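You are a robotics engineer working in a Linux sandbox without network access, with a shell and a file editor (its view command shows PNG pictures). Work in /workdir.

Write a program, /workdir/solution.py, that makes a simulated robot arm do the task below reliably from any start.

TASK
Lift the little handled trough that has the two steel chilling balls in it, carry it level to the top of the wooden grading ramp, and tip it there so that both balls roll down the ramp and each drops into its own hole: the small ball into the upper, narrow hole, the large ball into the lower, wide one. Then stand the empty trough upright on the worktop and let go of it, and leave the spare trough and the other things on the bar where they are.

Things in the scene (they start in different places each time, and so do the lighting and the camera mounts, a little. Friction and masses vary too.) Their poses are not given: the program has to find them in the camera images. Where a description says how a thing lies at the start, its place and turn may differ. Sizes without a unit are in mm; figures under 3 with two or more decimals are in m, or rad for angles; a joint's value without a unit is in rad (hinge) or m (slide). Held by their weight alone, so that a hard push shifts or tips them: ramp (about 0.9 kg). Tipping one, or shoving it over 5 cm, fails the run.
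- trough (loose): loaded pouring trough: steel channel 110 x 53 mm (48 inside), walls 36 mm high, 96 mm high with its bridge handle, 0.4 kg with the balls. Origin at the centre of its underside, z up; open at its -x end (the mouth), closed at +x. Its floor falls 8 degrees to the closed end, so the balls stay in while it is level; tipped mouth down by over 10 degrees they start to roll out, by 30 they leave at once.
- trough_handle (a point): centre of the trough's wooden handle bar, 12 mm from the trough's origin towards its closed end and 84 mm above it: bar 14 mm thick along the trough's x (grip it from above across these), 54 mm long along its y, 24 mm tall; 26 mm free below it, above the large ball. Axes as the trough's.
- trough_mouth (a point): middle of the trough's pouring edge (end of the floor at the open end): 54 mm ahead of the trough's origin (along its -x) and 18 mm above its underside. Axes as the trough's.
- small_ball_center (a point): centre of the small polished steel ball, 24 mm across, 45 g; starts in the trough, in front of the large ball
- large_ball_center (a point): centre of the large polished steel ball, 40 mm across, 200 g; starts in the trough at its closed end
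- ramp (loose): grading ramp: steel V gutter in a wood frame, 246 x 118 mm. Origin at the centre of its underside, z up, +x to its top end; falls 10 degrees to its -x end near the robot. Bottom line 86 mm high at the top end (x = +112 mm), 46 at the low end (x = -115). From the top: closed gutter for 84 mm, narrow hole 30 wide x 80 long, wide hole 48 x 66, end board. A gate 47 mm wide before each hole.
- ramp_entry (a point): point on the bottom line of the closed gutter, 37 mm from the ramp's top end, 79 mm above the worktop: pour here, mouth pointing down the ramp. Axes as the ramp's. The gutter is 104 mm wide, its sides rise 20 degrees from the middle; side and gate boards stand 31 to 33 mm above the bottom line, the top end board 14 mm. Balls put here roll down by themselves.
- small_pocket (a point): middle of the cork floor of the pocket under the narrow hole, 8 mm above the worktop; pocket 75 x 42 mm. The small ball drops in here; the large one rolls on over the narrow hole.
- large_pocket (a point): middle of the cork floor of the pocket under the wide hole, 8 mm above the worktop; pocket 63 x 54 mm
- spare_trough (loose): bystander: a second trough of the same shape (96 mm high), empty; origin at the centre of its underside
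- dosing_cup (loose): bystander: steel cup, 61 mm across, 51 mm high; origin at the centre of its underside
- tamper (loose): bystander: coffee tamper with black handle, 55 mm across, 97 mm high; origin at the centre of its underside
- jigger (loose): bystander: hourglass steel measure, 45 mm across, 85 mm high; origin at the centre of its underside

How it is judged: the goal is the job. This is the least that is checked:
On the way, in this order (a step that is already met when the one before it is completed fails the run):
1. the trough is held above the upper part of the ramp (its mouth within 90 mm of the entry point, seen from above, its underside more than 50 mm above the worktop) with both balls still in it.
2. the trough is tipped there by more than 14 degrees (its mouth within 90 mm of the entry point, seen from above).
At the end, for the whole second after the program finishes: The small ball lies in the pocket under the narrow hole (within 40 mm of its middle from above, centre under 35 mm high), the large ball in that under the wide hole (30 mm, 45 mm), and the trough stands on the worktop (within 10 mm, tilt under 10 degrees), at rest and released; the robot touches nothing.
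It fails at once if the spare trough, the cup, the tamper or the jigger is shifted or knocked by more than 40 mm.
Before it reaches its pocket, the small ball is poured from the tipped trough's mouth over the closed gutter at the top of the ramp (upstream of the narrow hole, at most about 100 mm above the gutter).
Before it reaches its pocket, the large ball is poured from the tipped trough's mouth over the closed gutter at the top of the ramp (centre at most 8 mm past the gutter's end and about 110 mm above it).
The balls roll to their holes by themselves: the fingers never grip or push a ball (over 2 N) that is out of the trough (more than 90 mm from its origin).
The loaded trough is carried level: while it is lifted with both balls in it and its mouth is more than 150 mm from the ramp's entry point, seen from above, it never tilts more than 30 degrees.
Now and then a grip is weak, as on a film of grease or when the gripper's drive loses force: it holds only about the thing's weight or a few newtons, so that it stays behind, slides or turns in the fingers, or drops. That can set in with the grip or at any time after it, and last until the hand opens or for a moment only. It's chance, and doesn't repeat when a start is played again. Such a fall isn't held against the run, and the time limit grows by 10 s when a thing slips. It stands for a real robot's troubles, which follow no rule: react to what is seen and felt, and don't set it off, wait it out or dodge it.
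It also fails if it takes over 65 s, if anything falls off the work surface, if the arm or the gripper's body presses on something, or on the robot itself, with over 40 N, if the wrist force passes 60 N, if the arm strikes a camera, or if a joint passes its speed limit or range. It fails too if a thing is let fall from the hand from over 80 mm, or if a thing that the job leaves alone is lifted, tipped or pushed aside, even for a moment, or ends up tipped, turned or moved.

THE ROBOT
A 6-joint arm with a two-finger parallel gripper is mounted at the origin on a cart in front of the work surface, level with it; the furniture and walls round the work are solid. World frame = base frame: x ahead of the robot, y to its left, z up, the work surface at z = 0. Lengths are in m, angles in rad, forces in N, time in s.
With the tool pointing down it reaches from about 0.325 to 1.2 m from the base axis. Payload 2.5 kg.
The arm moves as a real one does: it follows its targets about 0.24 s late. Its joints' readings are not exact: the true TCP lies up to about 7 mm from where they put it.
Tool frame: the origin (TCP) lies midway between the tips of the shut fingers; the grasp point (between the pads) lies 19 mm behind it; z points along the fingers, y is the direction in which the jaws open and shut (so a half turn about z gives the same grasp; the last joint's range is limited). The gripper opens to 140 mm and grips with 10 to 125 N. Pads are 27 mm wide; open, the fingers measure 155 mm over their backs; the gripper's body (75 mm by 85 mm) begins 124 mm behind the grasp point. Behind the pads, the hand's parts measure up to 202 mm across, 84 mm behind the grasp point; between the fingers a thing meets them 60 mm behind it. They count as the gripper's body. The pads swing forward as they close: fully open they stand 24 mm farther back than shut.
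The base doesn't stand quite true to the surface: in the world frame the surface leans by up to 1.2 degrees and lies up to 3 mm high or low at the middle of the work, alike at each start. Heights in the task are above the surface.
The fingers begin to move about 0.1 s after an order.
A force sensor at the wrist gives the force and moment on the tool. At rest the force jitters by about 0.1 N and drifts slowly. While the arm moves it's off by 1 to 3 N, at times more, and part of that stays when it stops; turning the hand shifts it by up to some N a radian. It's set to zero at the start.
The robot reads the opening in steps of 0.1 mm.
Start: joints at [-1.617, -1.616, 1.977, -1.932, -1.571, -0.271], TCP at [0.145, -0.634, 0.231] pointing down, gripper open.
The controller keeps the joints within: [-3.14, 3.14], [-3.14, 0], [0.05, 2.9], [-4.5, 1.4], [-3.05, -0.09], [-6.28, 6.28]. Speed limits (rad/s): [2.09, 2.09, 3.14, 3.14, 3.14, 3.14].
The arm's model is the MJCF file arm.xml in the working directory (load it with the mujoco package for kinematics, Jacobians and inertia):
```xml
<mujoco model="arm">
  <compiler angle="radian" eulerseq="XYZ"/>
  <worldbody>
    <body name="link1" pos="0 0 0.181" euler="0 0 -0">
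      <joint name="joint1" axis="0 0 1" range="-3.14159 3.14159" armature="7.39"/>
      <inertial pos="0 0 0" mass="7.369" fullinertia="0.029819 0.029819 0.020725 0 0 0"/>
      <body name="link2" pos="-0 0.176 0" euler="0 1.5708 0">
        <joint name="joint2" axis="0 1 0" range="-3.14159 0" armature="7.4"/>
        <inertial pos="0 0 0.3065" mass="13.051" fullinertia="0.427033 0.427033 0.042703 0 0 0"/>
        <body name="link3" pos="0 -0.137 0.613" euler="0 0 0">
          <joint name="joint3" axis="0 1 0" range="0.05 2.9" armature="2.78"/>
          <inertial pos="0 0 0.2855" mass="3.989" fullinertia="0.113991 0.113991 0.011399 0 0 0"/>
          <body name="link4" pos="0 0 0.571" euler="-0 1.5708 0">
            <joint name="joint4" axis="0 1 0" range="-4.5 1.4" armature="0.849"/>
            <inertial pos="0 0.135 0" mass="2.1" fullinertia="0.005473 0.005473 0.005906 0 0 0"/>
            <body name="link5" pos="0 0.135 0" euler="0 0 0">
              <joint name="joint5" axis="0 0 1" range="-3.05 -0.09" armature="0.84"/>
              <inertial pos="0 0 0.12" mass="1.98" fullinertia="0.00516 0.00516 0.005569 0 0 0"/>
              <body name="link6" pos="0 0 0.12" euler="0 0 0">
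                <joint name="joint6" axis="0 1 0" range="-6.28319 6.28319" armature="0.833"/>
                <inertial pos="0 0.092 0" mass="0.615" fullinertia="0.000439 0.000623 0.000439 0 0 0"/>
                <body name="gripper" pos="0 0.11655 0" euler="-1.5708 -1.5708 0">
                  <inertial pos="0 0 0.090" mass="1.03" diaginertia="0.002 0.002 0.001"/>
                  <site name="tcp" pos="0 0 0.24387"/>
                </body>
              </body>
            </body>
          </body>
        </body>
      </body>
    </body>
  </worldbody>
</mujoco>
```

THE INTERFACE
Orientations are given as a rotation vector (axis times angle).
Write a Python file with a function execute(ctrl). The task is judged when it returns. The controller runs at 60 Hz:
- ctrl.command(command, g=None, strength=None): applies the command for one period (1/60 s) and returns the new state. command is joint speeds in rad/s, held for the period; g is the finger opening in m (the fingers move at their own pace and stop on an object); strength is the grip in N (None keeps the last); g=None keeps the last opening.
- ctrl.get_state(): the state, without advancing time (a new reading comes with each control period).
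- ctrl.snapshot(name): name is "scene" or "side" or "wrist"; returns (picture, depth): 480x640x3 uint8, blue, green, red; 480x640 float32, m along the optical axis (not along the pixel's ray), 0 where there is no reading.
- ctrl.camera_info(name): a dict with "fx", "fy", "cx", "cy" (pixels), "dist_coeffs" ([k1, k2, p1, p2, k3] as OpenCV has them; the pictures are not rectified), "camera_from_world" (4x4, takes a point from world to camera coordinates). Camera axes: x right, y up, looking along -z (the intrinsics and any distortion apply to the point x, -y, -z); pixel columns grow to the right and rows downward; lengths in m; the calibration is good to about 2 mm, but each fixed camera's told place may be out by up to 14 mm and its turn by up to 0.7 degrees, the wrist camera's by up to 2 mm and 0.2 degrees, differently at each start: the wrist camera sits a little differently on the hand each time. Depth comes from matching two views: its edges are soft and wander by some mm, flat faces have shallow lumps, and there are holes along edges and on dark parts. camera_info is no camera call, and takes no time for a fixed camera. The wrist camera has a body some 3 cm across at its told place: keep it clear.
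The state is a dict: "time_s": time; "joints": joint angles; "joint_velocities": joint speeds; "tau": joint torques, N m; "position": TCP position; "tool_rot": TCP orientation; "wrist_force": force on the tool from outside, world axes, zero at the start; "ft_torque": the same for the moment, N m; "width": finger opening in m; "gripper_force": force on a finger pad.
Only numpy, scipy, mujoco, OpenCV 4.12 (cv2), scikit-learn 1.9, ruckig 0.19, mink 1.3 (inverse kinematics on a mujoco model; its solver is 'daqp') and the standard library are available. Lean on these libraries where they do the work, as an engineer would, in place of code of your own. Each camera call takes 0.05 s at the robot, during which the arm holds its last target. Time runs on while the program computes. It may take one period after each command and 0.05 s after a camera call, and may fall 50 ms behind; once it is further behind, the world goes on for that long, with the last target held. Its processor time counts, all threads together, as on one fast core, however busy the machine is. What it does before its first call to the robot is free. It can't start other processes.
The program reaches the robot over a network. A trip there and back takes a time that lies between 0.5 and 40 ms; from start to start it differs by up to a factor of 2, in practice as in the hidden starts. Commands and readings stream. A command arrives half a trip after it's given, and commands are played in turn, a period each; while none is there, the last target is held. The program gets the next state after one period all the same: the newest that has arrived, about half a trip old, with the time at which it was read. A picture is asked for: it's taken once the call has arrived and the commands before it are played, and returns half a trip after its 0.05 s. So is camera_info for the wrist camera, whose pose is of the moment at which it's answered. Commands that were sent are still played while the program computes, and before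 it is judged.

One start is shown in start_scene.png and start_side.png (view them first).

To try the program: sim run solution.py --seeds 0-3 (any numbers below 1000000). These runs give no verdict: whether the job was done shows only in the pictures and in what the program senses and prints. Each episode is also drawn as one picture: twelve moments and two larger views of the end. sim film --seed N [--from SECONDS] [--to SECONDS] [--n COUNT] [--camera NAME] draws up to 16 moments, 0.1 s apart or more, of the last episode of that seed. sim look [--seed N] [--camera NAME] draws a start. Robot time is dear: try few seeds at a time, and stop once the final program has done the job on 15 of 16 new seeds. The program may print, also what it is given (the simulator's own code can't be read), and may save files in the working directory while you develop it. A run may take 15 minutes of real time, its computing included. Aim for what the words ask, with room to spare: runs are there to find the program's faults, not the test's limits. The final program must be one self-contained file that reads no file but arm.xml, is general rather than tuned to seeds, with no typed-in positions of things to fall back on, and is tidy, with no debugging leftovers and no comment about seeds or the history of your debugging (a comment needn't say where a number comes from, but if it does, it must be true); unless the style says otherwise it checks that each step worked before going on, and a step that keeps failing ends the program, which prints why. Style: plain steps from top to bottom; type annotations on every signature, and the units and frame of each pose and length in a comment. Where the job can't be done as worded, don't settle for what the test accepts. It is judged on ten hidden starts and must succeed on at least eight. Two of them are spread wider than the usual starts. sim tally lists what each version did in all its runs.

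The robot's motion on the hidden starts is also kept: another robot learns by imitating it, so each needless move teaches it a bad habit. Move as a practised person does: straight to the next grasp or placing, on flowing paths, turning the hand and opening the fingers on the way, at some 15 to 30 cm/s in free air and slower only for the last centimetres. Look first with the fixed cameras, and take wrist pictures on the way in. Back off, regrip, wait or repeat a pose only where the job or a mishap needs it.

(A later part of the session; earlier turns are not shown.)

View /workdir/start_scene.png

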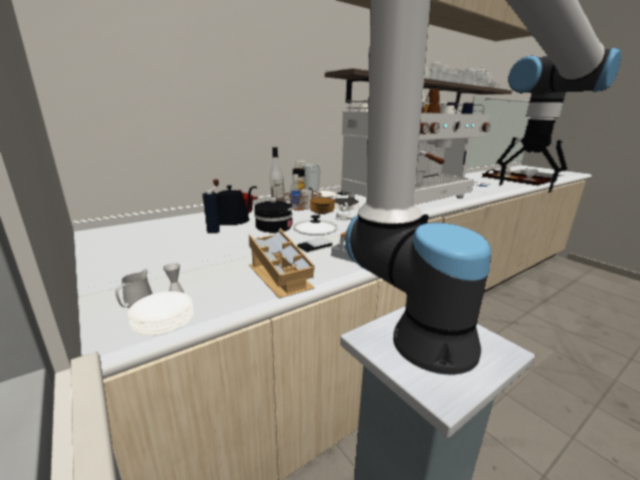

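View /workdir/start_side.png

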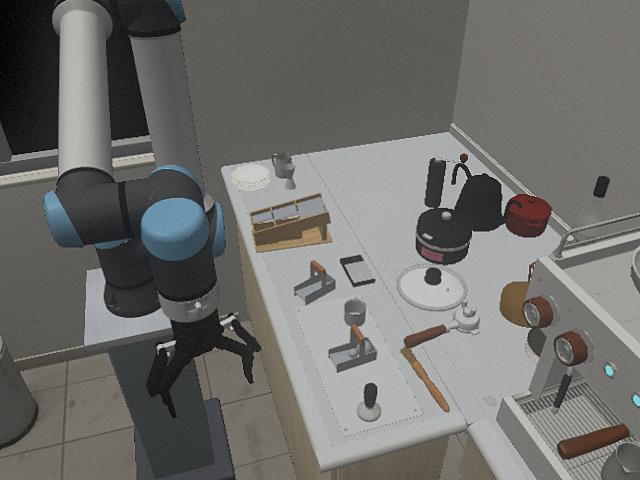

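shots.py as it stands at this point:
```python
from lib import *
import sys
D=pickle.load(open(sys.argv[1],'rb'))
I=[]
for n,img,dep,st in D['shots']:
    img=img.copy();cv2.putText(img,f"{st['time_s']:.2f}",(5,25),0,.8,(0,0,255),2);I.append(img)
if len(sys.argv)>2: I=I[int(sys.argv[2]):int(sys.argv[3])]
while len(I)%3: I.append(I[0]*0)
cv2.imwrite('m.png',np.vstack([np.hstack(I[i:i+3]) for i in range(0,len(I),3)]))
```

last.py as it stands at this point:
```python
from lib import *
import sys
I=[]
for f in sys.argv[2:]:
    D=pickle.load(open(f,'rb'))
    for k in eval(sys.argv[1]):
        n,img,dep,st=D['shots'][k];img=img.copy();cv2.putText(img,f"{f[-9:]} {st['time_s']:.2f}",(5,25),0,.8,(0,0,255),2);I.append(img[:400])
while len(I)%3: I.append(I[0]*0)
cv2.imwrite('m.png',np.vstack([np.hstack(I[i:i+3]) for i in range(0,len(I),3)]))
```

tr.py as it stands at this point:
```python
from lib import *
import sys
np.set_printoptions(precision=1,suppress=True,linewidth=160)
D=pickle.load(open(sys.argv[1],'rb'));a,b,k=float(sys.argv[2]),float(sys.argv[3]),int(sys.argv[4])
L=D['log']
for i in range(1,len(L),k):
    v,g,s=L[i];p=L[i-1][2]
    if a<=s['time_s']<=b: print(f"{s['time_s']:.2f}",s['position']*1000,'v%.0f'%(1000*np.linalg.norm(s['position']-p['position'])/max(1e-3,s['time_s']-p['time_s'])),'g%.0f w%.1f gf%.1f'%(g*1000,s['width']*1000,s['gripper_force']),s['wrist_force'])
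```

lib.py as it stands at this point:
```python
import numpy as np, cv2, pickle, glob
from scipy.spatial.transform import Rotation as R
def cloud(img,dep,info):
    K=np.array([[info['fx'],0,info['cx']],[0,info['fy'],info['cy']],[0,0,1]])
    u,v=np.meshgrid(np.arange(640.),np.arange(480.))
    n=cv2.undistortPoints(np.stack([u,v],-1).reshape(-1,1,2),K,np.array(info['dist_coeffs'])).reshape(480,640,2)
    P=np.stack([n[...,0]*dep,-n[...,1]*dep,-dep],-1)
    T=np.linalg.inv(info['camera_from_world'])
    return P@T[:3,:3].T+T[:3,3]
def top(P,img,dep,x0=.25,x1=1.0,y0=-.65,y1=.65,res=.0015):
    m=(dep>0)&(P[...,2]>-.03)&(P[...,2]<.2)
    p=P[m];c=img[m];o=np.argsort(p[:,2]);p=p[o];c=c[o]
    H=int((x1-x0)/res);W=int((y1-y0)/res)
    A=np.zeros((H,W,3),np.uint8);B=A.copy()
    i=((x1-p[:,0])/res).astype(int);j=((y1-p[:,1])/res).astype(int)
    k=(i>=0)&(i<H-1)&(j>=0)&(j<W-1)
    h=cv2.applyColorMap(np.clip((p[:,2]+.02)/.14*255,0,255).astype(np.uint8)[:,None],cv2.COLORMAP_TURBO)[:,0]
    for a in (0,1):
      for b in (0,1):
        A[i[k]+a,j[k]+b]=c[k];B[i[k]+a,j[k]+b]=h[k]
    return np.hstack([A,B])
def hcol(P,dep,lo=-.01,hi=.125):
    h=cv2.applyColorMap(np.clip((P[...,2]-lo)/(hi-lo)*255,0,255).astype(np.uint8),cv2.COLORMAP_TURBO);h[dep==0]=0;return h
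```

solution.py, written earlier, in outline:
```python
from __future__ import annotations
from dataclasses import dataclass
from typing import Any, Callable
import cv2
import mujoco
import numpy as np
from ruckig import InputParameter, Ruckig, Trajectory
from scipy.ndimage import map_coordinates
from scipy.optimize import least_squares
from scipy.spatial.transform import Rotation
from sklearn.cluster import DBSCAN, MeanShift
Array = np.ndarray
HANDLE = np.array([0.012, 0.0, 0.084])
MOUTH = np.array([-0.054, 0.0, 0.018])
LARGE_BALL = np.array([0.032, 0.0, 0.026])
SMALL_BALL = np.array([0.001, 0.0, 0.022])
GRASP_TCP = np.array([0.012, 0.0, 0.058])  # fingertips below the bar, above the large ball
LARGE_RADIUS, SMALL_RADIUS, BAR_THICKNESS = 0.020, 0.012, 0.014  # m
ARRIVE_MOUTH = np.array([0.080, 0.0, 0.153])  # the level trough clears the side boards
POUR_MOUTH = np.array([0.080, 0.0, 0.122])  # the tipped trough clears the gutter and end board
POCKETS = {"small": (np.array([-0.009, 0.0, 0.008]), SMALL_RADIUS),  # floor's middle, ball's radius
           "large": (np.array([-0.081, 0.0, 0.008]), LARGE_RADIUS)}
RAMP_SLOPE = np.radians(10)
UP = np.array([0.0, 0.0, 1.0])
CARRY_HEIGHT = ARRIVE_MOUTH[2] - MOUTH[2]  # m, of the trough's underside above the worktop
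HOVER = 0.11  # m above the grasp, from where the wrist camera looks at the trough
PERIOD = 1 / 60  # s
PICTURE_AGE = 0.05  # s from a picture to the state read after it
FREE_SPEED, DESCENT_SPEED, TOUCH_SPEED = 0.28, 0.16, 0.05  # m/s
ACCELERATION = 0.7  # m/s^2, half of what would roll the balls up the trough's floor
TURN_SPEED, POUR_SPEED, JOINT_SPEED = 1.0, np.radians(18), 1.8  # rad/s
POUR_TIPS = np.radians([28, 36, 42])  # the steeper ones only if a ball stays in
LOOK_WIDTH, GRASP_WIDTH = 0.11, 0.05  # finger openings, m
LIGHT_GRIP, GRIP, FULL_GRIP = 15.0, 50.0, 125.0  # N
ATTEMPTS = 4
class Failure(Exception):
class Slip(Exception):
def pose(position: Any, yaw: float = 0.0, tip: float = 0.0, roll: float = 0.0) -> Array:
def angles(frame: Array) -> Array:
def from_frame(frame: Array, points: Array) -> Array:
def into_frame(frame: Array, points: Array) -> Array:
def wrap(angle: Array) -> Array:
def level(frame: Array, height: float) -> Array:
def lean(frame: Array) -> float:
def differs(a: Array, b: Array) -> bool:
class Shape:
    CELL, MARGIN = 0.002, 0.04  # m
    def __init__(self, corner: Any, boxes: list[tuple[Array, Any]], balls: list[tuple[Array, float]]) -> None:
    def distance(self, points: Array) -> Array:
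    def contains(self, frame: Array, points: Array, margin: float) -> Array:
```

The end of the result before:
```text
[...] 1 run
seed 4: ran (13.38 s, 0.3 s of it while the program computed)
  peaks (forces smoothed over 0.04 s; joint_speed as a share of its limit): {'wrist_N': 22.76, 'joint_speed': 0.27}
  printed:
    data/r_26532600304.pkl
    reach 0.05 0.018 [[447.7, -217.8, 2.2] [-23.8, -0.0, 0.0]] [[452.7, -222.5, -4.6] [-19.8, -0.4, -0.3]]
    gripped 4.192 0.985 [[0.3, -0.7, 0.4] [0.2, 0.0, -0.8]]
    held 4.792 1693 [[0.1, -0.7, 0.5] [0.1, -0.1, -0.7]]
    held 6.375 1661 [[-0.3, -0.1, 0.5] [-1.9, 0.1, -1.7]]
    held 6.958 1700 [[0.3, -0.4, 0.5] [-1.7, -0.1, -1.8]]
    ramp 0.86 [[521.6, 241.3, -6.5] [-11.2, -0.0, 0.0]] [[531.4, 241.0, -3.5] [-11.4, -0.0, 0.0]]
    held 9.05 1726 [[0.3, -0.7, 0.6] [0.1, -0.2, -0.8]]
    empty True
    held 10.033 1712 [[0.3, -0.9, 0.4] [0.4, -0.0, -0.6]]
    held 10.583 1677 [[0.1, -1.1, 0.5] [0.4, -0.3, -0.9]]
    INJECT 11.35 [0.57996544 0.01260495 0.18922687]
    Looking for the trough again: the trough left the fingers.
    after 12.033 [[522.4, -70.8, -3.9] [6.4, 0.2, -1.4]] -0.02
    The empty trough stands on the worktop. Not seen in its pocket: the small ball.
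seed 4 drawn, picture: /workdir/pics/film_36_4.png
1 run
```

```bash
cd /workdir; python shots.py data/r_26438601104.pkl 4 10; cp m.png m1.png; python last.py '(-4,-3,-1)' data/r_26438601104.pkl data/r_26487805995.pkl;cp m.png m2.png;  python last.py '(-4,-3,-2)' data/r_26532600304.pkl;  python -c "
import cv2,numpy as np;cv2.imwrite('m.png',np.vstack([cv2.imread('m1.png'),cv2.imread('m2.png'),cv2.imread('m.png')]))"; python tr.py data/r_26438601104.pkl 5.9 9.3 6
```

View /workdir/m.png

```text
5.94 [557.3 -75.7 184.5] v295 g0 w12.5 gf50.8 [-1.4 -0.4 -5.3]
6.04 [566.5 -47.5 184.6] v296 g16 w12.5 gf50.8 [-0.7 -1.6 -3.3]
6.14 [575.8 -19.3 184.8] v297 g16 w15.9 gf0.0 [0.4 1.  0.7]
6.24 [584.5   7.2 185.1] v244 g0 w16.0 gf0.0 [-0.3  3.2  1.2]
6.34 [589.2  23.6 185.6] v118 g0 w10.0 gf0.0 [-1.   1.5 -1.1]
6.44 [590.5  29.1 187.1] v25 g50 w0.0 gf0.0 [ 0.1  0.9 -0.1]
6.54 [590.3  28.8 188.7] v15 g50 w18.1 gf0.0 [-0.5  0.1 -0. ]
6.69 [589.9  27.7 189.8] v7 g50 w49.8 gf0.0 [-0.6 -0.4  0.5]
6.79 [589.8  27.4 190.1] v5 g50 w50.0 gf0.0 [-0.4 -0.3 -0.2]
6.89 [589.9  27.2 190.3] v5 g50 w50.0 gf0.0 [-0.2 -0.6 -0.2]
6.99 [590.7  26.6 190.4] v16 g50 w50.0 gf0.0 [ 0.  -0.   0.2]
7.09 [592.6  25.3 188.8] v41 g50 w50.0 gf0.0 [-0.4  0.4  0.8]
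7.19 [595.4  23.3 183.1] v85 g50 w50.0 gf0.0 [-1.2  0.7  0.3]
7.29 [598.5  21.2 173.2] v118 g50 w50.0 gf0.0 [-0.9 -2.   0. ]
7.39 [601.6  19.9 160.4] v141 g50 w50.0 gf0.0 [-1.6 -1.5  0. ]
7.49 [604.5  19.2 146.2] v150 g50 w50.0 gf0.0 [-0.5 -0.9  1.4]
7.59 [607.3  19.  131.2] v154 g50 w50.0 gf0.0 [-1.4 -0.3 -0.3]
7.69 [610.1  19.  115.7] v157 g50 w50.0 gf0.0 [-1.  -1.6  0.5]
7.79 [612.8  19.1 100.2] v155 g50 w50.0 gf0.0 [-1.8 -1.3  1.7]
7.89 [615.1  19.2  85.9] v133 g50 w50.0 gf0.0 [-0.6  0.3 -0.8]
7.99 [616.7  19.3  75.3] v87 g50 w50.0 gf0.0 [-0.9  0.3  0.6]
8.09 [617.6  19.4  69.4] v45 g50 w50.0 gf0.0 [-0.7  0.1 -0.3]
8.19 [618.1  19.5  66.6] v20 g0 w50.0 gf0.0 [-0.5  0.5 -0.4]
8.29 [618.3  19.5  65.4] v9 g0 w27.6 gf0.0 [-0.9  0.1  0.4]
8.44 [619.4  19.2  65.8] v2 g0 w14.5 gf49.3 [-1.8  0.3 14.9]
8.54 [619.5  19.2  65.8] v1 g0 w14.5 gf49.6 [-2.5  0.4 16. ]
8.64 [619.3  19.2  66.1] v8 g0 w14.4 gf48.6 [-2.3 -0.6  9.6]
8.74 [618.2  19.4  68.1] v38 g0 w13.7 gf48.5 [-3.3 -1.  -2.2]
8.84 [617.9  19.4  75.4] v99 g0 w12.1 gf48.8 [ 1.8 -1.1 -6.2]
8.94 [618.3  19.2  88.9] v159 g0 w12.1 gf48.9 [-1.8  0.2 -6.7]
9.24 [619.5  18.2 135.1] v65 g0 w12.0 gf50.7 [ 0.1 -0.1 -2.9]
```

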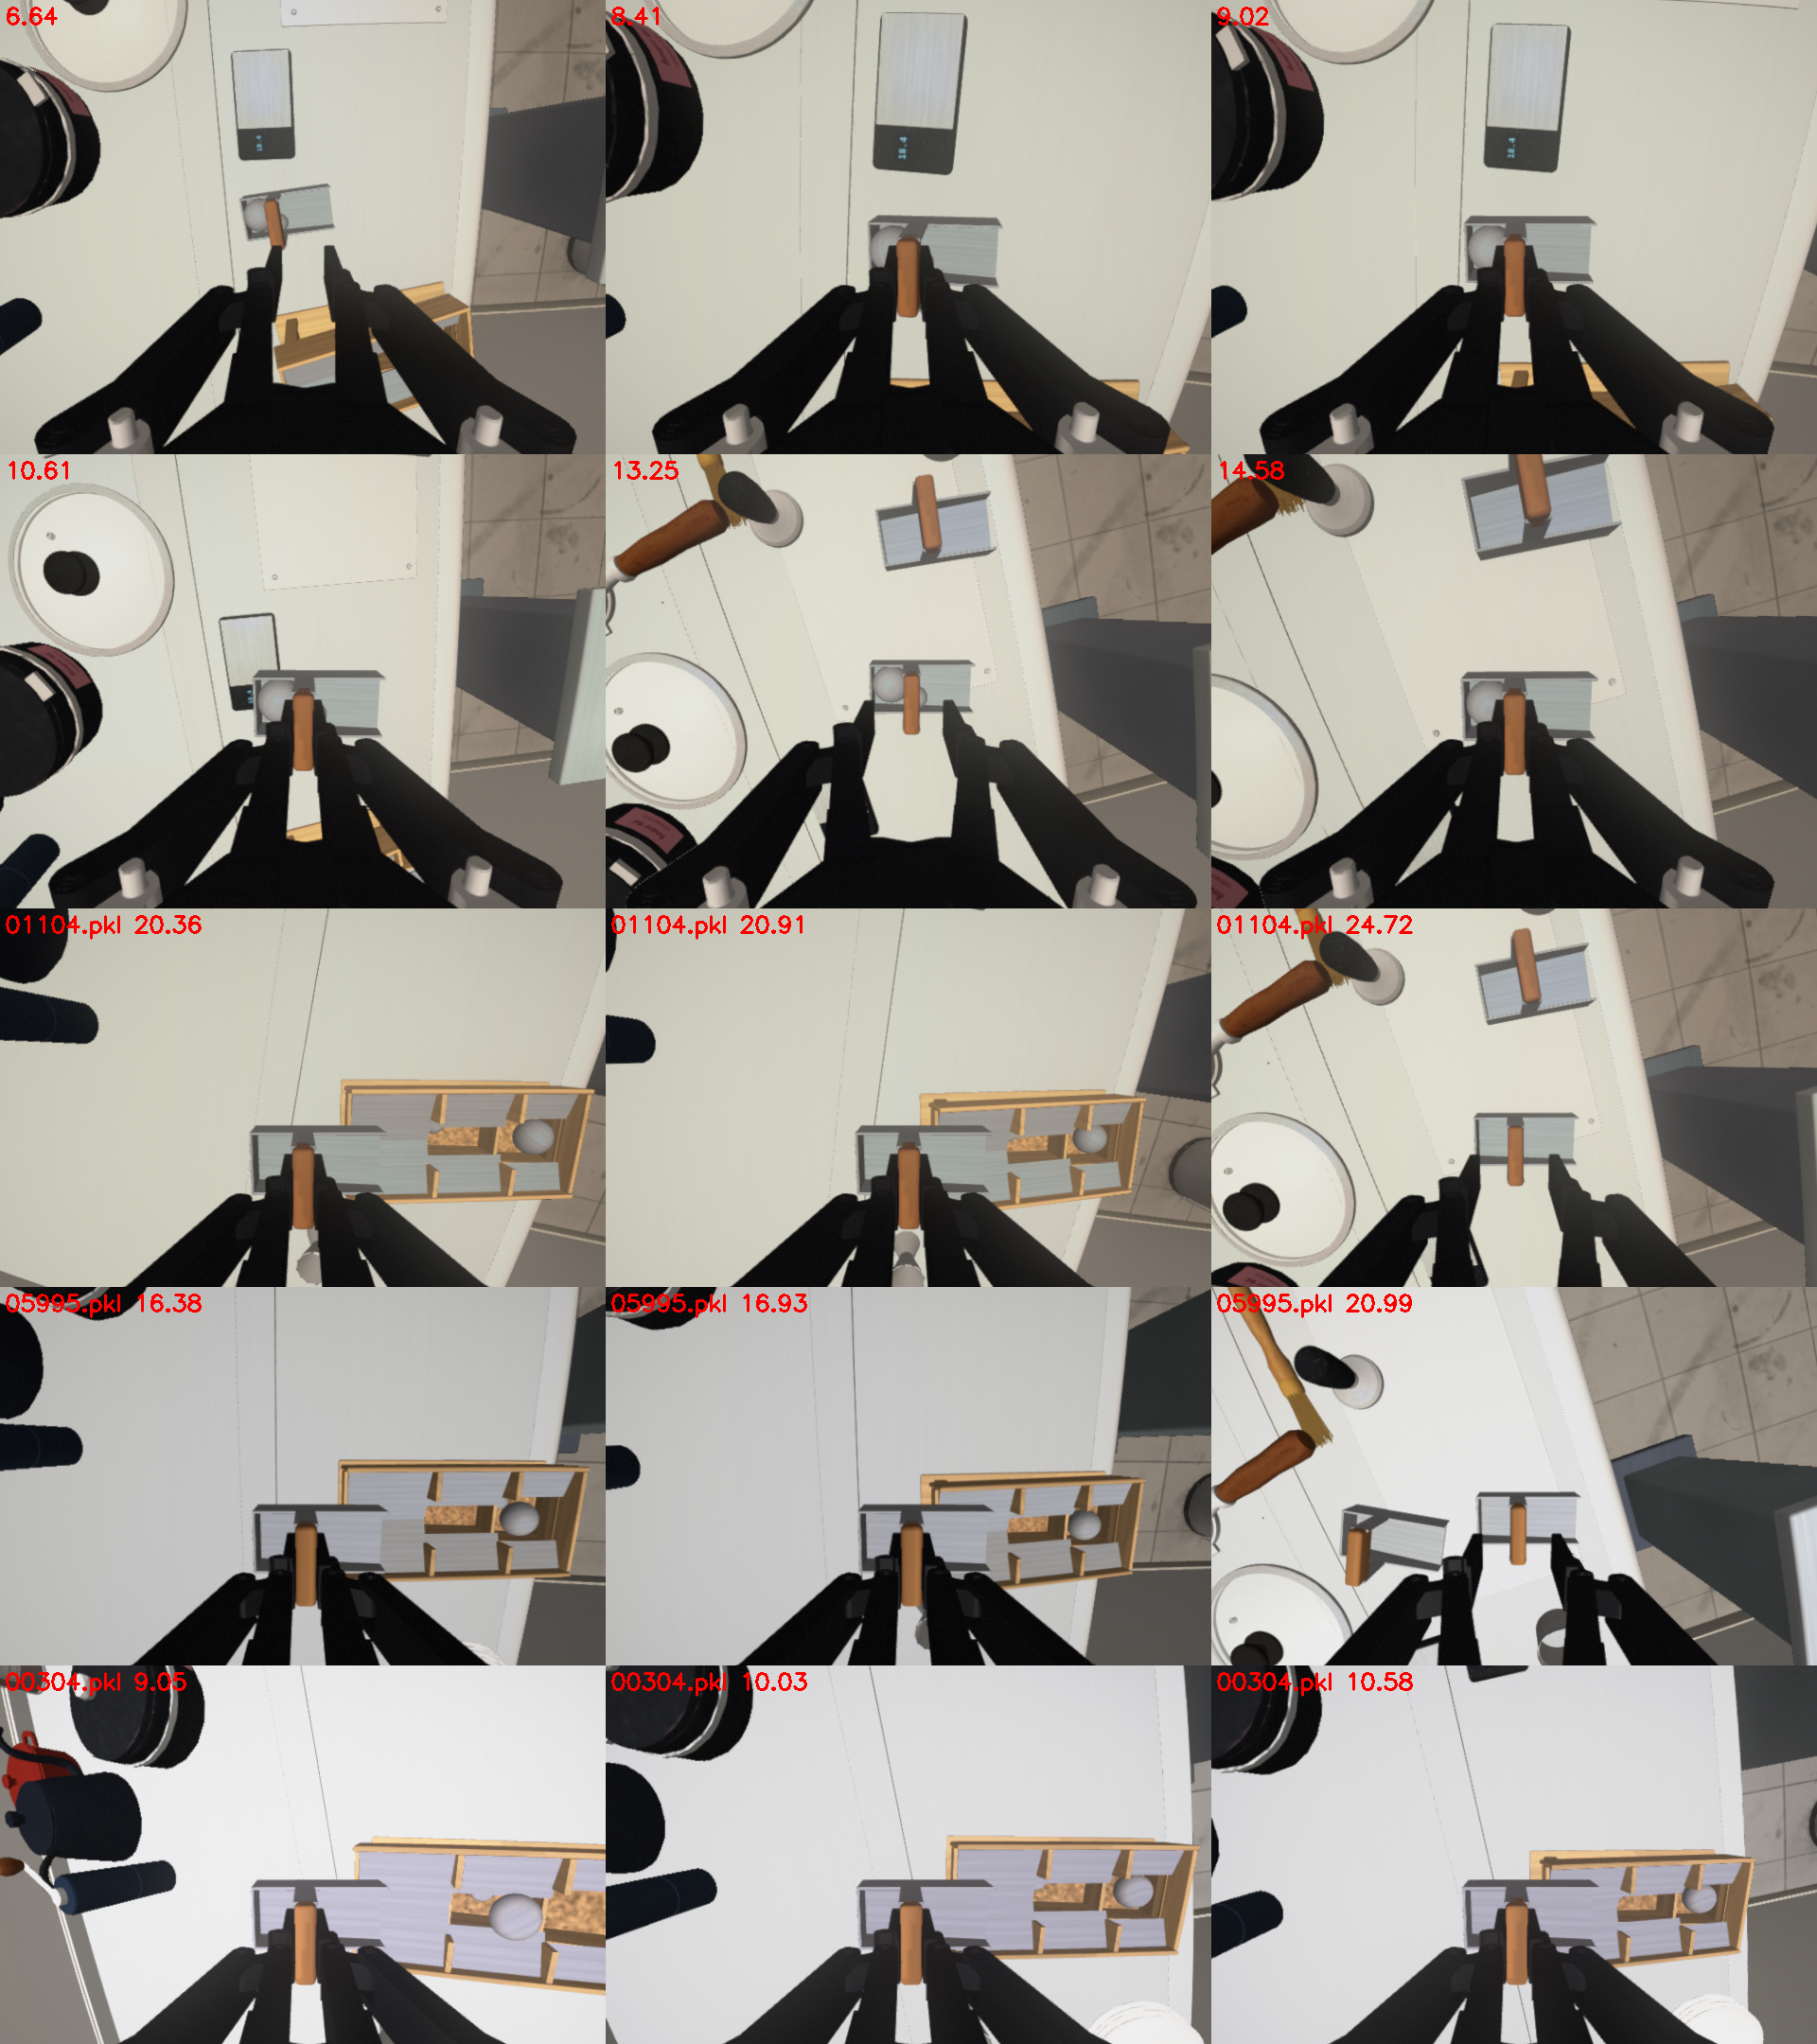

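```bash
cd /workdir; cat > a7.py <<'E'
from lib import *
import solution as S
class C:
    def __init__(s,D): s.D=D; s.k=None
    def get_state(s): return s.D['log'][0][2] if s.k is None else s.D['shots'][s.k][3]
    def camera_info(s,n): return s.D['infos'][n]
    def snapshot(s,n): return s.D['shots'][s.k][1:3]
D=pickle.load(open('data/r_26438601104.pkl','rb'));c=C(D);r=S.Robot(c);r.choose_grasp(np.eye(4))
for k in range(len(D['shots'])):
    if abs(D['shots'][k][3]['time_s']-6.64)<.02:
        c.k=k;v,h=r.look();t=S.find_trough(v,np.array([.6,.02,.08]),.1);S.dbg(t,S.TROUGH.support(t,v.points))
        for g in (S.pose([.61,.02,0],.08),S.pose([.616,.02,0],.08)):
            p=v.points[S.TROUGH.contains(g,v.points,.01)&(v.points[:,2]>.006)]
            t,sh=S.TROUGH.fit(p,g,.0015);S.dbg(t,sh,S.TROUGH.support(t,v.points)); t,sh=S.TROUGH.refit(p,t);S.dbg(t,sh,S.TROUGH.support(t,v.points))
for f,ra in (('26438601104',S.pose([.5126,.2131,-.0018],np.radians(9.8))),('26487805995',S.pose([.485,.2379,-.0029],np.radians(.5))),('26532600304',S.pose([.5314,.241,-.0035],np.radians(-11.4))),('26296589364',S.pose([.4916,.097,-.0039],np.radians(1.1))),('26296513503',S.pose([.5088,.1345,-.0033],np.radians(-12.1)))):
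    D=pickle.load(open(f'data/r_{f}.pkl','rb'));c=C(D);r=S.Robot(c);r.choose_grasp(np.eye(4));row=[]
    for k in range(len(D['shots'])-7,len(D['shots'])-1):
        c.k=k;v,h=r.look();l=S.into_frame(ra,v.points[~v.wood]);o=[]
        for n,(fl,rad) in S.POCKETS.items():
            x,y,z=(l-fl).T;o.append(int(np.sum((abs(x)<.032)&(abs(y)<.02)&(z>.5*rad)&(z<2*rad+.003))))
        row.append((round(r.state['time_s'],1),o))
    print(row)
E
python a7.py; python last.py '(-5,)' data/r_26438601104.pkl data/r_26487805995.pkl
```

View /workdir/m.png

```text
[[616.5, 19.1, 5.4] [4.3, 9.7, -0.2]] 612
[[610.3, 19.7, -0.7] [5.7, -0.0, 0.0]] 0.832 789
[[615.2, 18.6, 5.6] [4.6, 9.2, -1.7]] 0.776 612
[[610.3, 19.7, -0.7] [5.7, -0.0, 0.0]] 0.832 791
[[615.2, 18.6, 5.6] [4.6, 9.2, -1.7]] 0.776 611
[(16.7, [0, 0]), (17.3, [0, 0]), (19.4, [0, 0]), (20.4, [7, 123]), (20.9, [0, 183]), (22.1, [0, 0])]
[(12.8, [0, 1]), (13.3, [0, 1]), (15.4, [0, 92]), (16.4, [0, 270]), (16.9, [0, 184]), (18.4, [0, 0])]
[(4.8, [0, 0]), (6.4, [0, 0]), (7.0, [0, 0]), (9.1, [19, 0]), (10.0, [7, 250]), (10.6, [0, 176])]
[(5.0, [0, 0]), (6.0, [0, 1]), (6.5, [0, 0]), (8.6, [0, 0]), (10.1, [8, 198]), (10.8, [0, 92])]
[(7.5, [0, 0]), (8.8, [0, 0]), (9.5, [0, 0]), (11.6, [0, 0]), (13.0, [9, 190]), (14.2, [0, 0])]
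```

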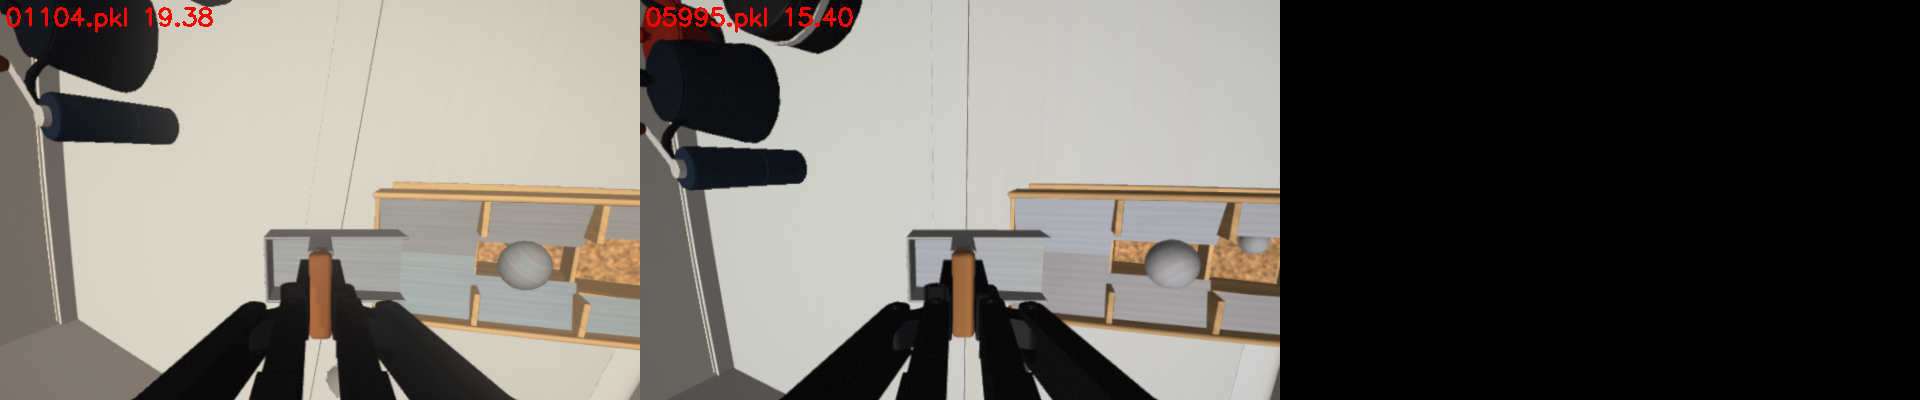

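```bash
cd /workdir; sim film --seed 2 --from 14.2 --to 15.3 --n 12 --camera wrist; cat > tip.py <<'E'
from lib import *
import sys
D=pickle.load(open(sys.argv[1],'rb'))
for v,g,s in D['log'][::6]:
    t=np.degrees(np.arccos(-R.from_rotvec(s['tool_rot']).as_matrix()[2,2]))
    if t>2: print(round(s['time_s'],2),round(t,1),s['wrist_force'].round(1),s['ft_torque'].round(2))
E
python tip.py data/r_26487805995.pkl | head -24
```

```text
picture: /workdir/pics/part_1_2.png
13.83 3.4 [ 0.4 -0.7 -3.7] [ 0.02  0.13 -0.  ]
13.93 5.0 [ 0.6 -0.1 -4.1] [ 0.   0.3 -0. ]
14.03 6.8 [ 0.  -0.7 -4.3] [0.01 0.45 0.01]
14.13 8.5 [ 0.6  0.2 -3.6] [0.   0.58 0.01]
14.23 10.3 [-0.6 -0.  -4.6] [-0.    0.71 -0.01]
14.33 12.1 [ 0.6  0.7 -4.9] [0.   0.83 0.01]
14.43 13.9 [ 0. -1. -5.] [ 0.01  0.95 -0.  ]
14.53 15.7 [-0.6 -0.5 -5.7] [0.01 1.05 0.01]
14.63 17.5 [-0.4  0.2 -3.9] [-0.01  1.12  0.  ]
14.73 19.3 [-0.1 -0.1 -3.7] [-0.02  1.2   0.  ]
14.83 21.1 [-0.3 -0.  -4.2] [-0.01  1.25  0.01]
14.93 22.9 [-0.8 -0.1 -4.2] [0.01 1.28 0.01]
15.03 24.7 [-0.7 -1.  -1.1] [-0.    1.25 -0.  ]
15.13 26.3 [-0.7 -0.1 -0.7] [-0.02  1.35 -0.  ]
15.23 27.3 [-0.7 -0.1 -1.4] [-0.01  1.4   0.  ]
15.33 27.7 [-0.6  0.2 -1.1] [-0.02  1.39  0.01]
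15.48 28.0 [-0.3 -0.3 -1. ] [-0.01  1.37 -0.  ]
15.58 28.0 [-0.4 -0.1 -1.3] [-0.01  1.41 -0.01]
15.68 27.7 [-0.7  0.2 -1.2] [-0.02  1.47 -0.  ]
15.78 26.4 [-1.3  0.3 -0.9] [-0.03  1.44  0.  ]
15.88 24.1 [-0.6  0.1 -0.9] [-0.    1.26 -0.01]
15.98 21.2 [-0.1 -1.1 -1.5] [0.   1.08 0.01]
16.08 18.1 [-0.7  0.4 -1.1] [-0.01  0.89  0.  ]
16.18 14.7 [-0.9  0.  -1.6] [-0.01  0.73  0.  ]
```

View /workdir/pics/part_1_2.png

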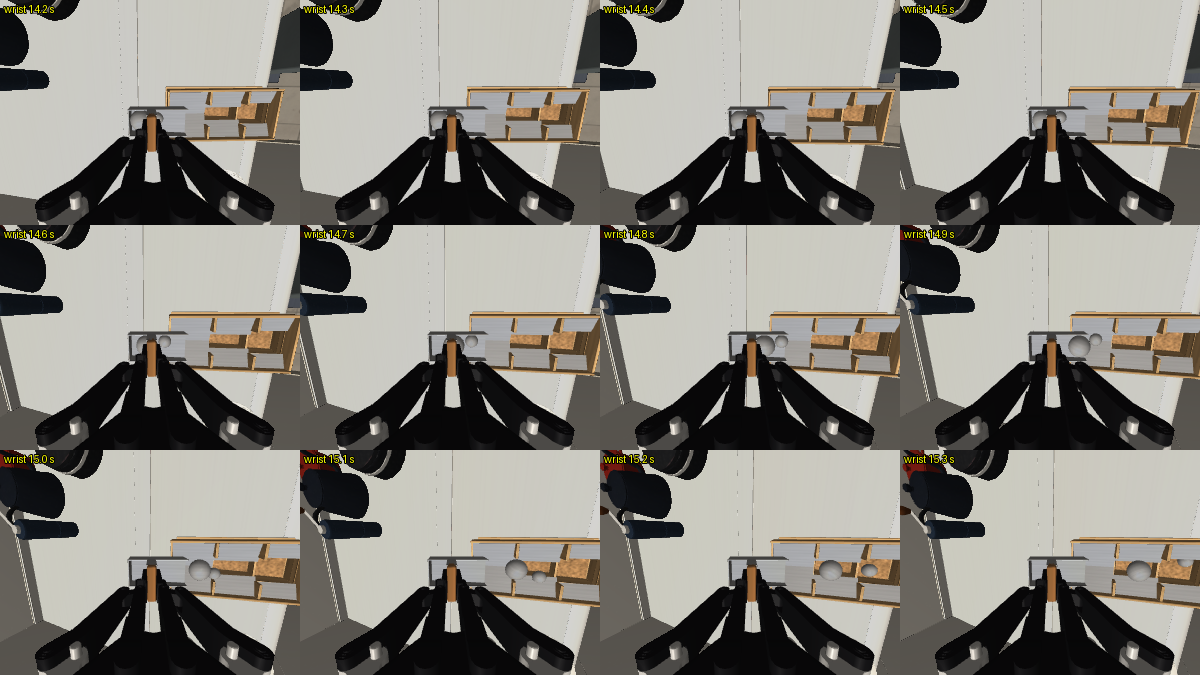

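```bash
cd /workdir; cat > psim.py <<'E'
import os; os.environ['OMP_NUM_THREADS']='1'
import numpy as np, mujoco, sys
from scipy.spatial.transform import Rotation as R
from multiprocessing import Pool
import solution as S
_sh=S.Shape; S.Shape=lambda c,b,balls:b
TB=S.trough_shape(); RB=S.ramp_shape()
pose=S.pose
RB=RB+[(pose([0.032,0,.035]),(.004,.06,.06))]+[(pose([-.009,s*.023,.028]),(.08,.004,.045)) for s in(-1,1)]+[(pose([-.081,s*.029,.025]),(.066,.004,.04)) for s in(-1,1)]
def g(T,sz):
    q=R.from_matrix(T[:3,:3]).as_quat(scalar_first=True)
    return f'<geom type="box" pos="{" ".join(map(str,T[:3,3]))}" quat="{" ".join(map(str,q))}" size="{" ".join(str(x/2) for x in sz)}"/>'
XML=f'''<mujoco><option timestep="0.002" cone="elliptic" impratio="5" integrator="implicitfast"/><default><geom condim="6"/></default><worldbody>{"".join(g(*b) for b in RB)}
<body mocap="true">{"".join(g(*b) for b in TB)}</body>
<body><freejoint/><geom size="0.012" mass="0.045"/></body><body><freejoint/><geom size="0.02" mass="0.2"/></body></worldbody></mujoco>'''
m=mujoco.MjModel.from_xml_string(XML)
def run(a):
    (mx,mz,prof,dy,dyaw),seed=a;rng=np.random.default_rng(seed)
    m.geom_friction[:]=[rng.uniform(.25,.8),.002,rng.uniform(.0001,.0005)];m.geom_solref[:]=[rng.uniform(.005,.015),rng.uniform(.5,1)]
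    d=mujoco.MjData(m)
    e=rng.normal(0,1,6)*[.002,.002,.001,.02,.012,.012]
    ts=np.arange(0,prof[-1][0]+3.5,.002);tip=np.radians(np.interp(ts-.4,*zip(*prof)))
    from scipy.signal import lfilter
    for _ in range(2): tip=lfilter([.002/.1],[1,-(1-.002/.1)],tip)
    rot=R.from_euler('ZYX',np.c_[np.full_like(tip,e[3]+dyaw),-tip-e[4],np.full_like(tip,e[5])])
    P=np.array([mx,dy,mz])+e[:3]-rot.apply(S.MOUTH);Q=rot.as_quat(scalar_first=True)
    yl=rng.uniform(-.004,.004);ys=rng.uniform(-.012,.012) if rng.random()<.5 else rng.uniform(-.002,.002)
    d.qpos[:3]=P[0]+rot[0].apply([-.001,ys,.0235]);d.qpos[7:10]=P[0]+rot[0].apply([.0315,yl,.027])
    ex=[None,None];vh=None
    for i in range(0,len(ts),2):
        d.mocap_pos[0]=P[i];d.mocap_quat[0]=Q[i];mujoco.mj_step(m,d,2)
        for k in(0,1):
            if ex[k] is None and d.qpos[7*k]<mx-.005: ex[k]=np.degrees(tip[i])
        if vh is None and d.qpos[0]<.02: vh=-d.qvel[0]
        if d.qpos[2]<.035 and d.qpos[9]<.04: break
    s=d.qpos[:3];l=d.qpos[7:10]
    return (abs(s[0]+.009)<.04 and s[2]<.035 and abs(s[1])<.03, abs(l[0]+.081)<.03 and l[2]<.045 and abs(l[1])<.03, ex[0] or 0,ex[1] or 0,vh or 0)
def lin(r,top=28,fast=8): return [(0,0),(fast/25,fast),(fast/25+(top-fast)/r,top)]
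def test(name,cfg,n=300):
    r=np.array(pool.map(run,[(cfg,s) for s in range(n)]),float)
    print(f"{name:28s} small {r[:,0].mean():.3f} large {r[:,1].mean():.3f} exit tip small {np.percentile(r[:,2],[5,50,95]).round(1)} large {np.median(r[:,3]):.1f} v {np.percentile(r[:,4],[50,90,99]).round(2)}",flush=True)
if __name__=='__main__':
    pool=Pool(4)
    exec(sys.argv[1])
E
time python psim.py "
for r in (30,18,10,6,3): test(f'rate {r}',(.08,.122,lin(r),0,0))
for x,z in ((.08,.115),(.08,.135),(.065,.113),(.05,.110),(.095,.122),(.105,.124)):
  for r in (18,8): test(f'x {x} z {z} rate {r}',(x,z,lin(r),0,0))
"
```

```text
rate 30                      small 0.990 large 0.997 exit tip small [21.1 22.6 23.9] large 24.6 v [0.47 0.53 0.8 ]
rate 18                      small 0.940 large 0.997 exit tip small [17.5 18.9 20.1] large 20.5 v [0.44 0.47 0.82]
rate 10                      small 0.897 large 1.000 exit tip small [14.5 15.8 17. ] large 16.9 v [0.41 0.43 0.45]
rate 6                       small 0.820 large 0.997 exit tip small [12.7 13.9 15.2] large 14.7 v [0.4  0.42 0.43]
rate 3                       small 0.757 large 1.000 exit tip small [10.9 12.2 13.5] large 12.7 v [0.39 0.41 0.42]
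x 0.08 z 0.115 rate 18       small 0.983 large 1.000 exit tip small [17.5 18.9 20.1] large 20.5 v [0.44 0.55 0.81]
x 0.08 z 0.115 rate 8        small 0.940 large 1.000 exit tip small [13.6 14.9 16.1] large 15.8 v [0.4  0.42 0.44]
x 0.08 z 0.135 rate 18       small 0.847 large 1.000 exit tip small [17.5 18.9 20.1] large 20.5 v [0.44 0.47 0.49]
x 0.08 z 0.135 rate 8        small 0.643 large 1.000 exit tip small [13.6 14.9 16.1] large 15.8 v [0.41 0.43 0.44]
x 0.065 z 0.113 rate 18      small 1.000 large 1.000 exit tip small [17.5 18.9 20.1] large 20.5 v [0.4  0.42 0.45]
x 0.065 z 0.113 rate 8       small 0.993 large 1.000 exit tip small [13.6 14.9 16.1] large 15.8 v [0.37 0.4  0.42]
x 0.05 z 0.11 rate 18        small 1.000 large 0.900 exit tip small [17.5 18.9 20.1] large 20.5 v [0.37 0.48 0.54]
x 0.05 z 0.11 rate 8         small 0.980 large 0.940 exit tip small [13.6 14.9 16.1] large 15.8 v [0.34 0.43 0.5 ]
x 0.095 z 0.122 rate 18      small 0.753 large 1.000 exit tip small [17.5 18.9 20.1] large 20.5 v [0.48 0.81 0.99]
x 0.095 z 0.122 rate 8       small 0.877 large 1.000 exit tip small [13.6 14.9 16.1] large 15.8 v [0.44 0.46 0.47]
x 0.105 z 0.124 rate 18      small 0.747 large 1.000 exit tip small [17.5 18.9 20.1] large 20.5 v [0.51 0.78 0.97]
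x 0.105 z 0.124 rate 8       small 0.987 large 1.000 exit tip small [13.6 14.9 16.1] large 15.8 v [0.45 0.47 0.49]

real	0m37.042s
user	2m12.884s
sys	0m0.516s
```

```bash
cd /workdir; sed -i 's/rng.uniform(.25,.8),.002,rng.uniform(.0001,.0005)/rng.uniform(.3,1.1),.002,rng.uniform(.0002,.0012)/; s/m.geom_solref\[:\]=\[rng.uniform(.005,.015),rng.uniform(.5,1)\]/m.geom_solref[:]=[rng.uniform(.004,.02),rng.uniform(.4,1)]/' psim.py; time python psim.py "
test('now',(.08,.122,lin(18),0,0),600)
for x,z in ((.075,.116),(.07,.115),(.07,.119),(.065,.114),(.065,.118),(.06,.113),(.06,.117),(.055,.113)):
  for r in (12,18,25,35): test(f'x {x} z {z} rate {r}',(x,z,lin(r,30),0,0),600)
"
```

```text
now                          small 0.943 large 0.927 exit tip small [18.4 20.7 23.2] large 23.1 v [0.42 0.56 0.85]
x 0.075 z 0.116 rate 12      small 0.993 large 0.920 exit tip small [16.2 18.4 20.9] large 20.4 v [0.38 0.43 0.68]
x 0.075 z 0.116 rate 18      small 0.975 large 0.923 exit tip small [18.4 20.7 23.2] large 23.1 v [0.41 0.47 0.71]
x 0.075 z 0.116 rate 25      small 0.978 large 0.905 exit tip small [20.7 23.1 25.6] large 25.8 v [0.43 0.51 0.78]
x 0.075 z 0.116 rate 35      small 0.987 large 0.912 exit tip small [23.6 25.7 27.5] large 27.8 v [0.46 0.5  0.74]
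x 0.07 z 0.115 rate 12       small 0.992 large 0.810 exit tip small [16.2 18.4 20.9] large 20.4 v [0.37 0.4  0.46]
x 0.07 z 0.115 rate 18       small 0.983 large 0.798 exit tip small [18.4 20.7 23.2] large 23.1 v [0.39 0.42 0.5 ]
x 0.07 z 0.115 rate 25       small 0.992 large 0.787 exit tip small [20.7 23.1 25.6] large 25.8 v [0.42 0.44 0.51]
x 0.07 z 0.115 rate 35       small 0.990 large 0.795 exit tip small [23.6 25.7 27.5] large 27.8 v [0.44 0.47 0.56]
x 0.07 z 0.119 rate 12       small 0.978 large 0.760 exit tip small [16.2 18.4 20.9] large 20.4 v [0.37 0.4  0.45]
x 0.07 z 0.119 rate 18       small 0.982 large 0.743 exit tip small [18.4 20.7 23.2] large 23.1 v [0.39 0.42 0.46]
x 0.07 z 0.119 rate 25       small 0.988 large 0.732 exit tip small [20.7 23.1 25.6] large 25.8 v [0.42 0.44 0.53]
x 0.07 z 0.119 rate 35       small 0.982 large 0.712 exit tip small [23.6 25.7 27.5] large 27.8 v [0.44 0.47 0.55]
x 0.065 z 0.114 rate 12      small 0.997 large 0.758 exit tip small [16.2 18.4 20.9] large 20.4 v [0.36 0.39 0.44]
x 0.065 z 0.114 rate 18      small 0.987 large 0.747 exit tip small [18.4 20.7 23.2] large 23.1 v [0.38 0.41 0.45]
x 0.065 z 0.114 rate 25      small 0.983 large 0.702 exit tip small [20.7 23.1 25.6] large 25.8 v [0.41 0.44 0.51]
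x 0.065 z 0.114 rate 35      small 0.992 large 0.682 exit tip small [23.6 25.7 27.5] large 27.8 v [0.44 0.48 0.54]
x 0.065 z 0.118 rate 12      small 0.993 large 0.747 exit tip small [16.2 18.4 20.9] large 20.4 v [0.36 0.39 0.44]
x 0.065 z 0.118 rate 18      small 0.992 large 0.735 exit tip small [18.4 20.7 23.2] large 23.1 v [0.38 0.41 0.48]
x 0.065 z 0.118 rate 25      small 0.980 large 0.665 exit tip small [20.7 23.1 25.6] large 25.8 v [0.41 0.45 0.53]
x 0.065 z 0.118 rate 35      small 0.983 large 0.625 exit tip small [23.6 25.7 27.5] large 27.8 v [0.45 0.51 0.57]
x 0.06 z 0.113 rate 12       small 0.992 large 0.752 exit tip small [16.2 18.4 20.9] large 20.4 v [0.34 0.38 0.46]
x 0.06 z 0.113 rate 18       small 0.983 large 0.675 exit tip small [18.4 20.7 23.2] large 23.1 v [0.37 0.41 0.5 ]
x 0.06 z 0.113 rate 25       small 0.985 large 0.633 exit tip small [20.7 23.1 25.6] large 25.8 v [0.41 0.48 0.55]
x 0.06 z 0.113 rate 35       small 0.992 large 0.613 exit tip small [23.6 25.7 27.5] large 27.8 v [0.46 0.54 0.6 ]
x 0.06 z 0.117 rate 12       small 0.975 large 0.722 exit tip small [16.2 18.4 20.9] large 20.4 v [0.34 0.38 0.47]
x 0.06 z 0.117 rate 18       small 0.985 large 0.648 exit tip small [18.4 20.7 23.2] large 23.1 v [0.38 0.43 0.53]
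x 0.06 z 0.117 rate 25       small 0.975 large 0.612 exit tip small [20.7 23.1 25.6] large 25.8 v [0.42 0.52 0.59]
x 0.06 z 0.117 rate 35       small 0.993 large 0.600 exit tip small [23.6 25.7 27.5] large 27.8 v [0.47 0.56 0.64]
x 0.055 z 0.113 rate 12      small 0.975 large 0.678 exit tip small [16.2 18.4 20.9] large 20.4 v [0.35 0.43 0.52]
x 0.055 z 0.113 rate 18      small 0.985 large 0.623 exit tip small [18.4 20.7 23.2] large 23.1 v [0.39 0.49 0.56]
x 0.055 z 0.113 rate 25      small 0.995 large 0.613 exit tip small [20.7 23.1 25.6] large 25.8 v [0.43 0.52 0.58]
x 0.055 z 0.113 rate 35      small 0.997 large 0.625 exit tip small [23.6 25.7 27.5] large 27.8 v [0.4  0.53 0.59]
WARNING: Linesearch objective is not convex

WARNING: Linesearch objective is not convex

WARNING: Linesearch objective is not convex

WARNING: Linesearch objective is not convex


real	2m32.888s
user	9m40.419s
sys	0m1.043s
```

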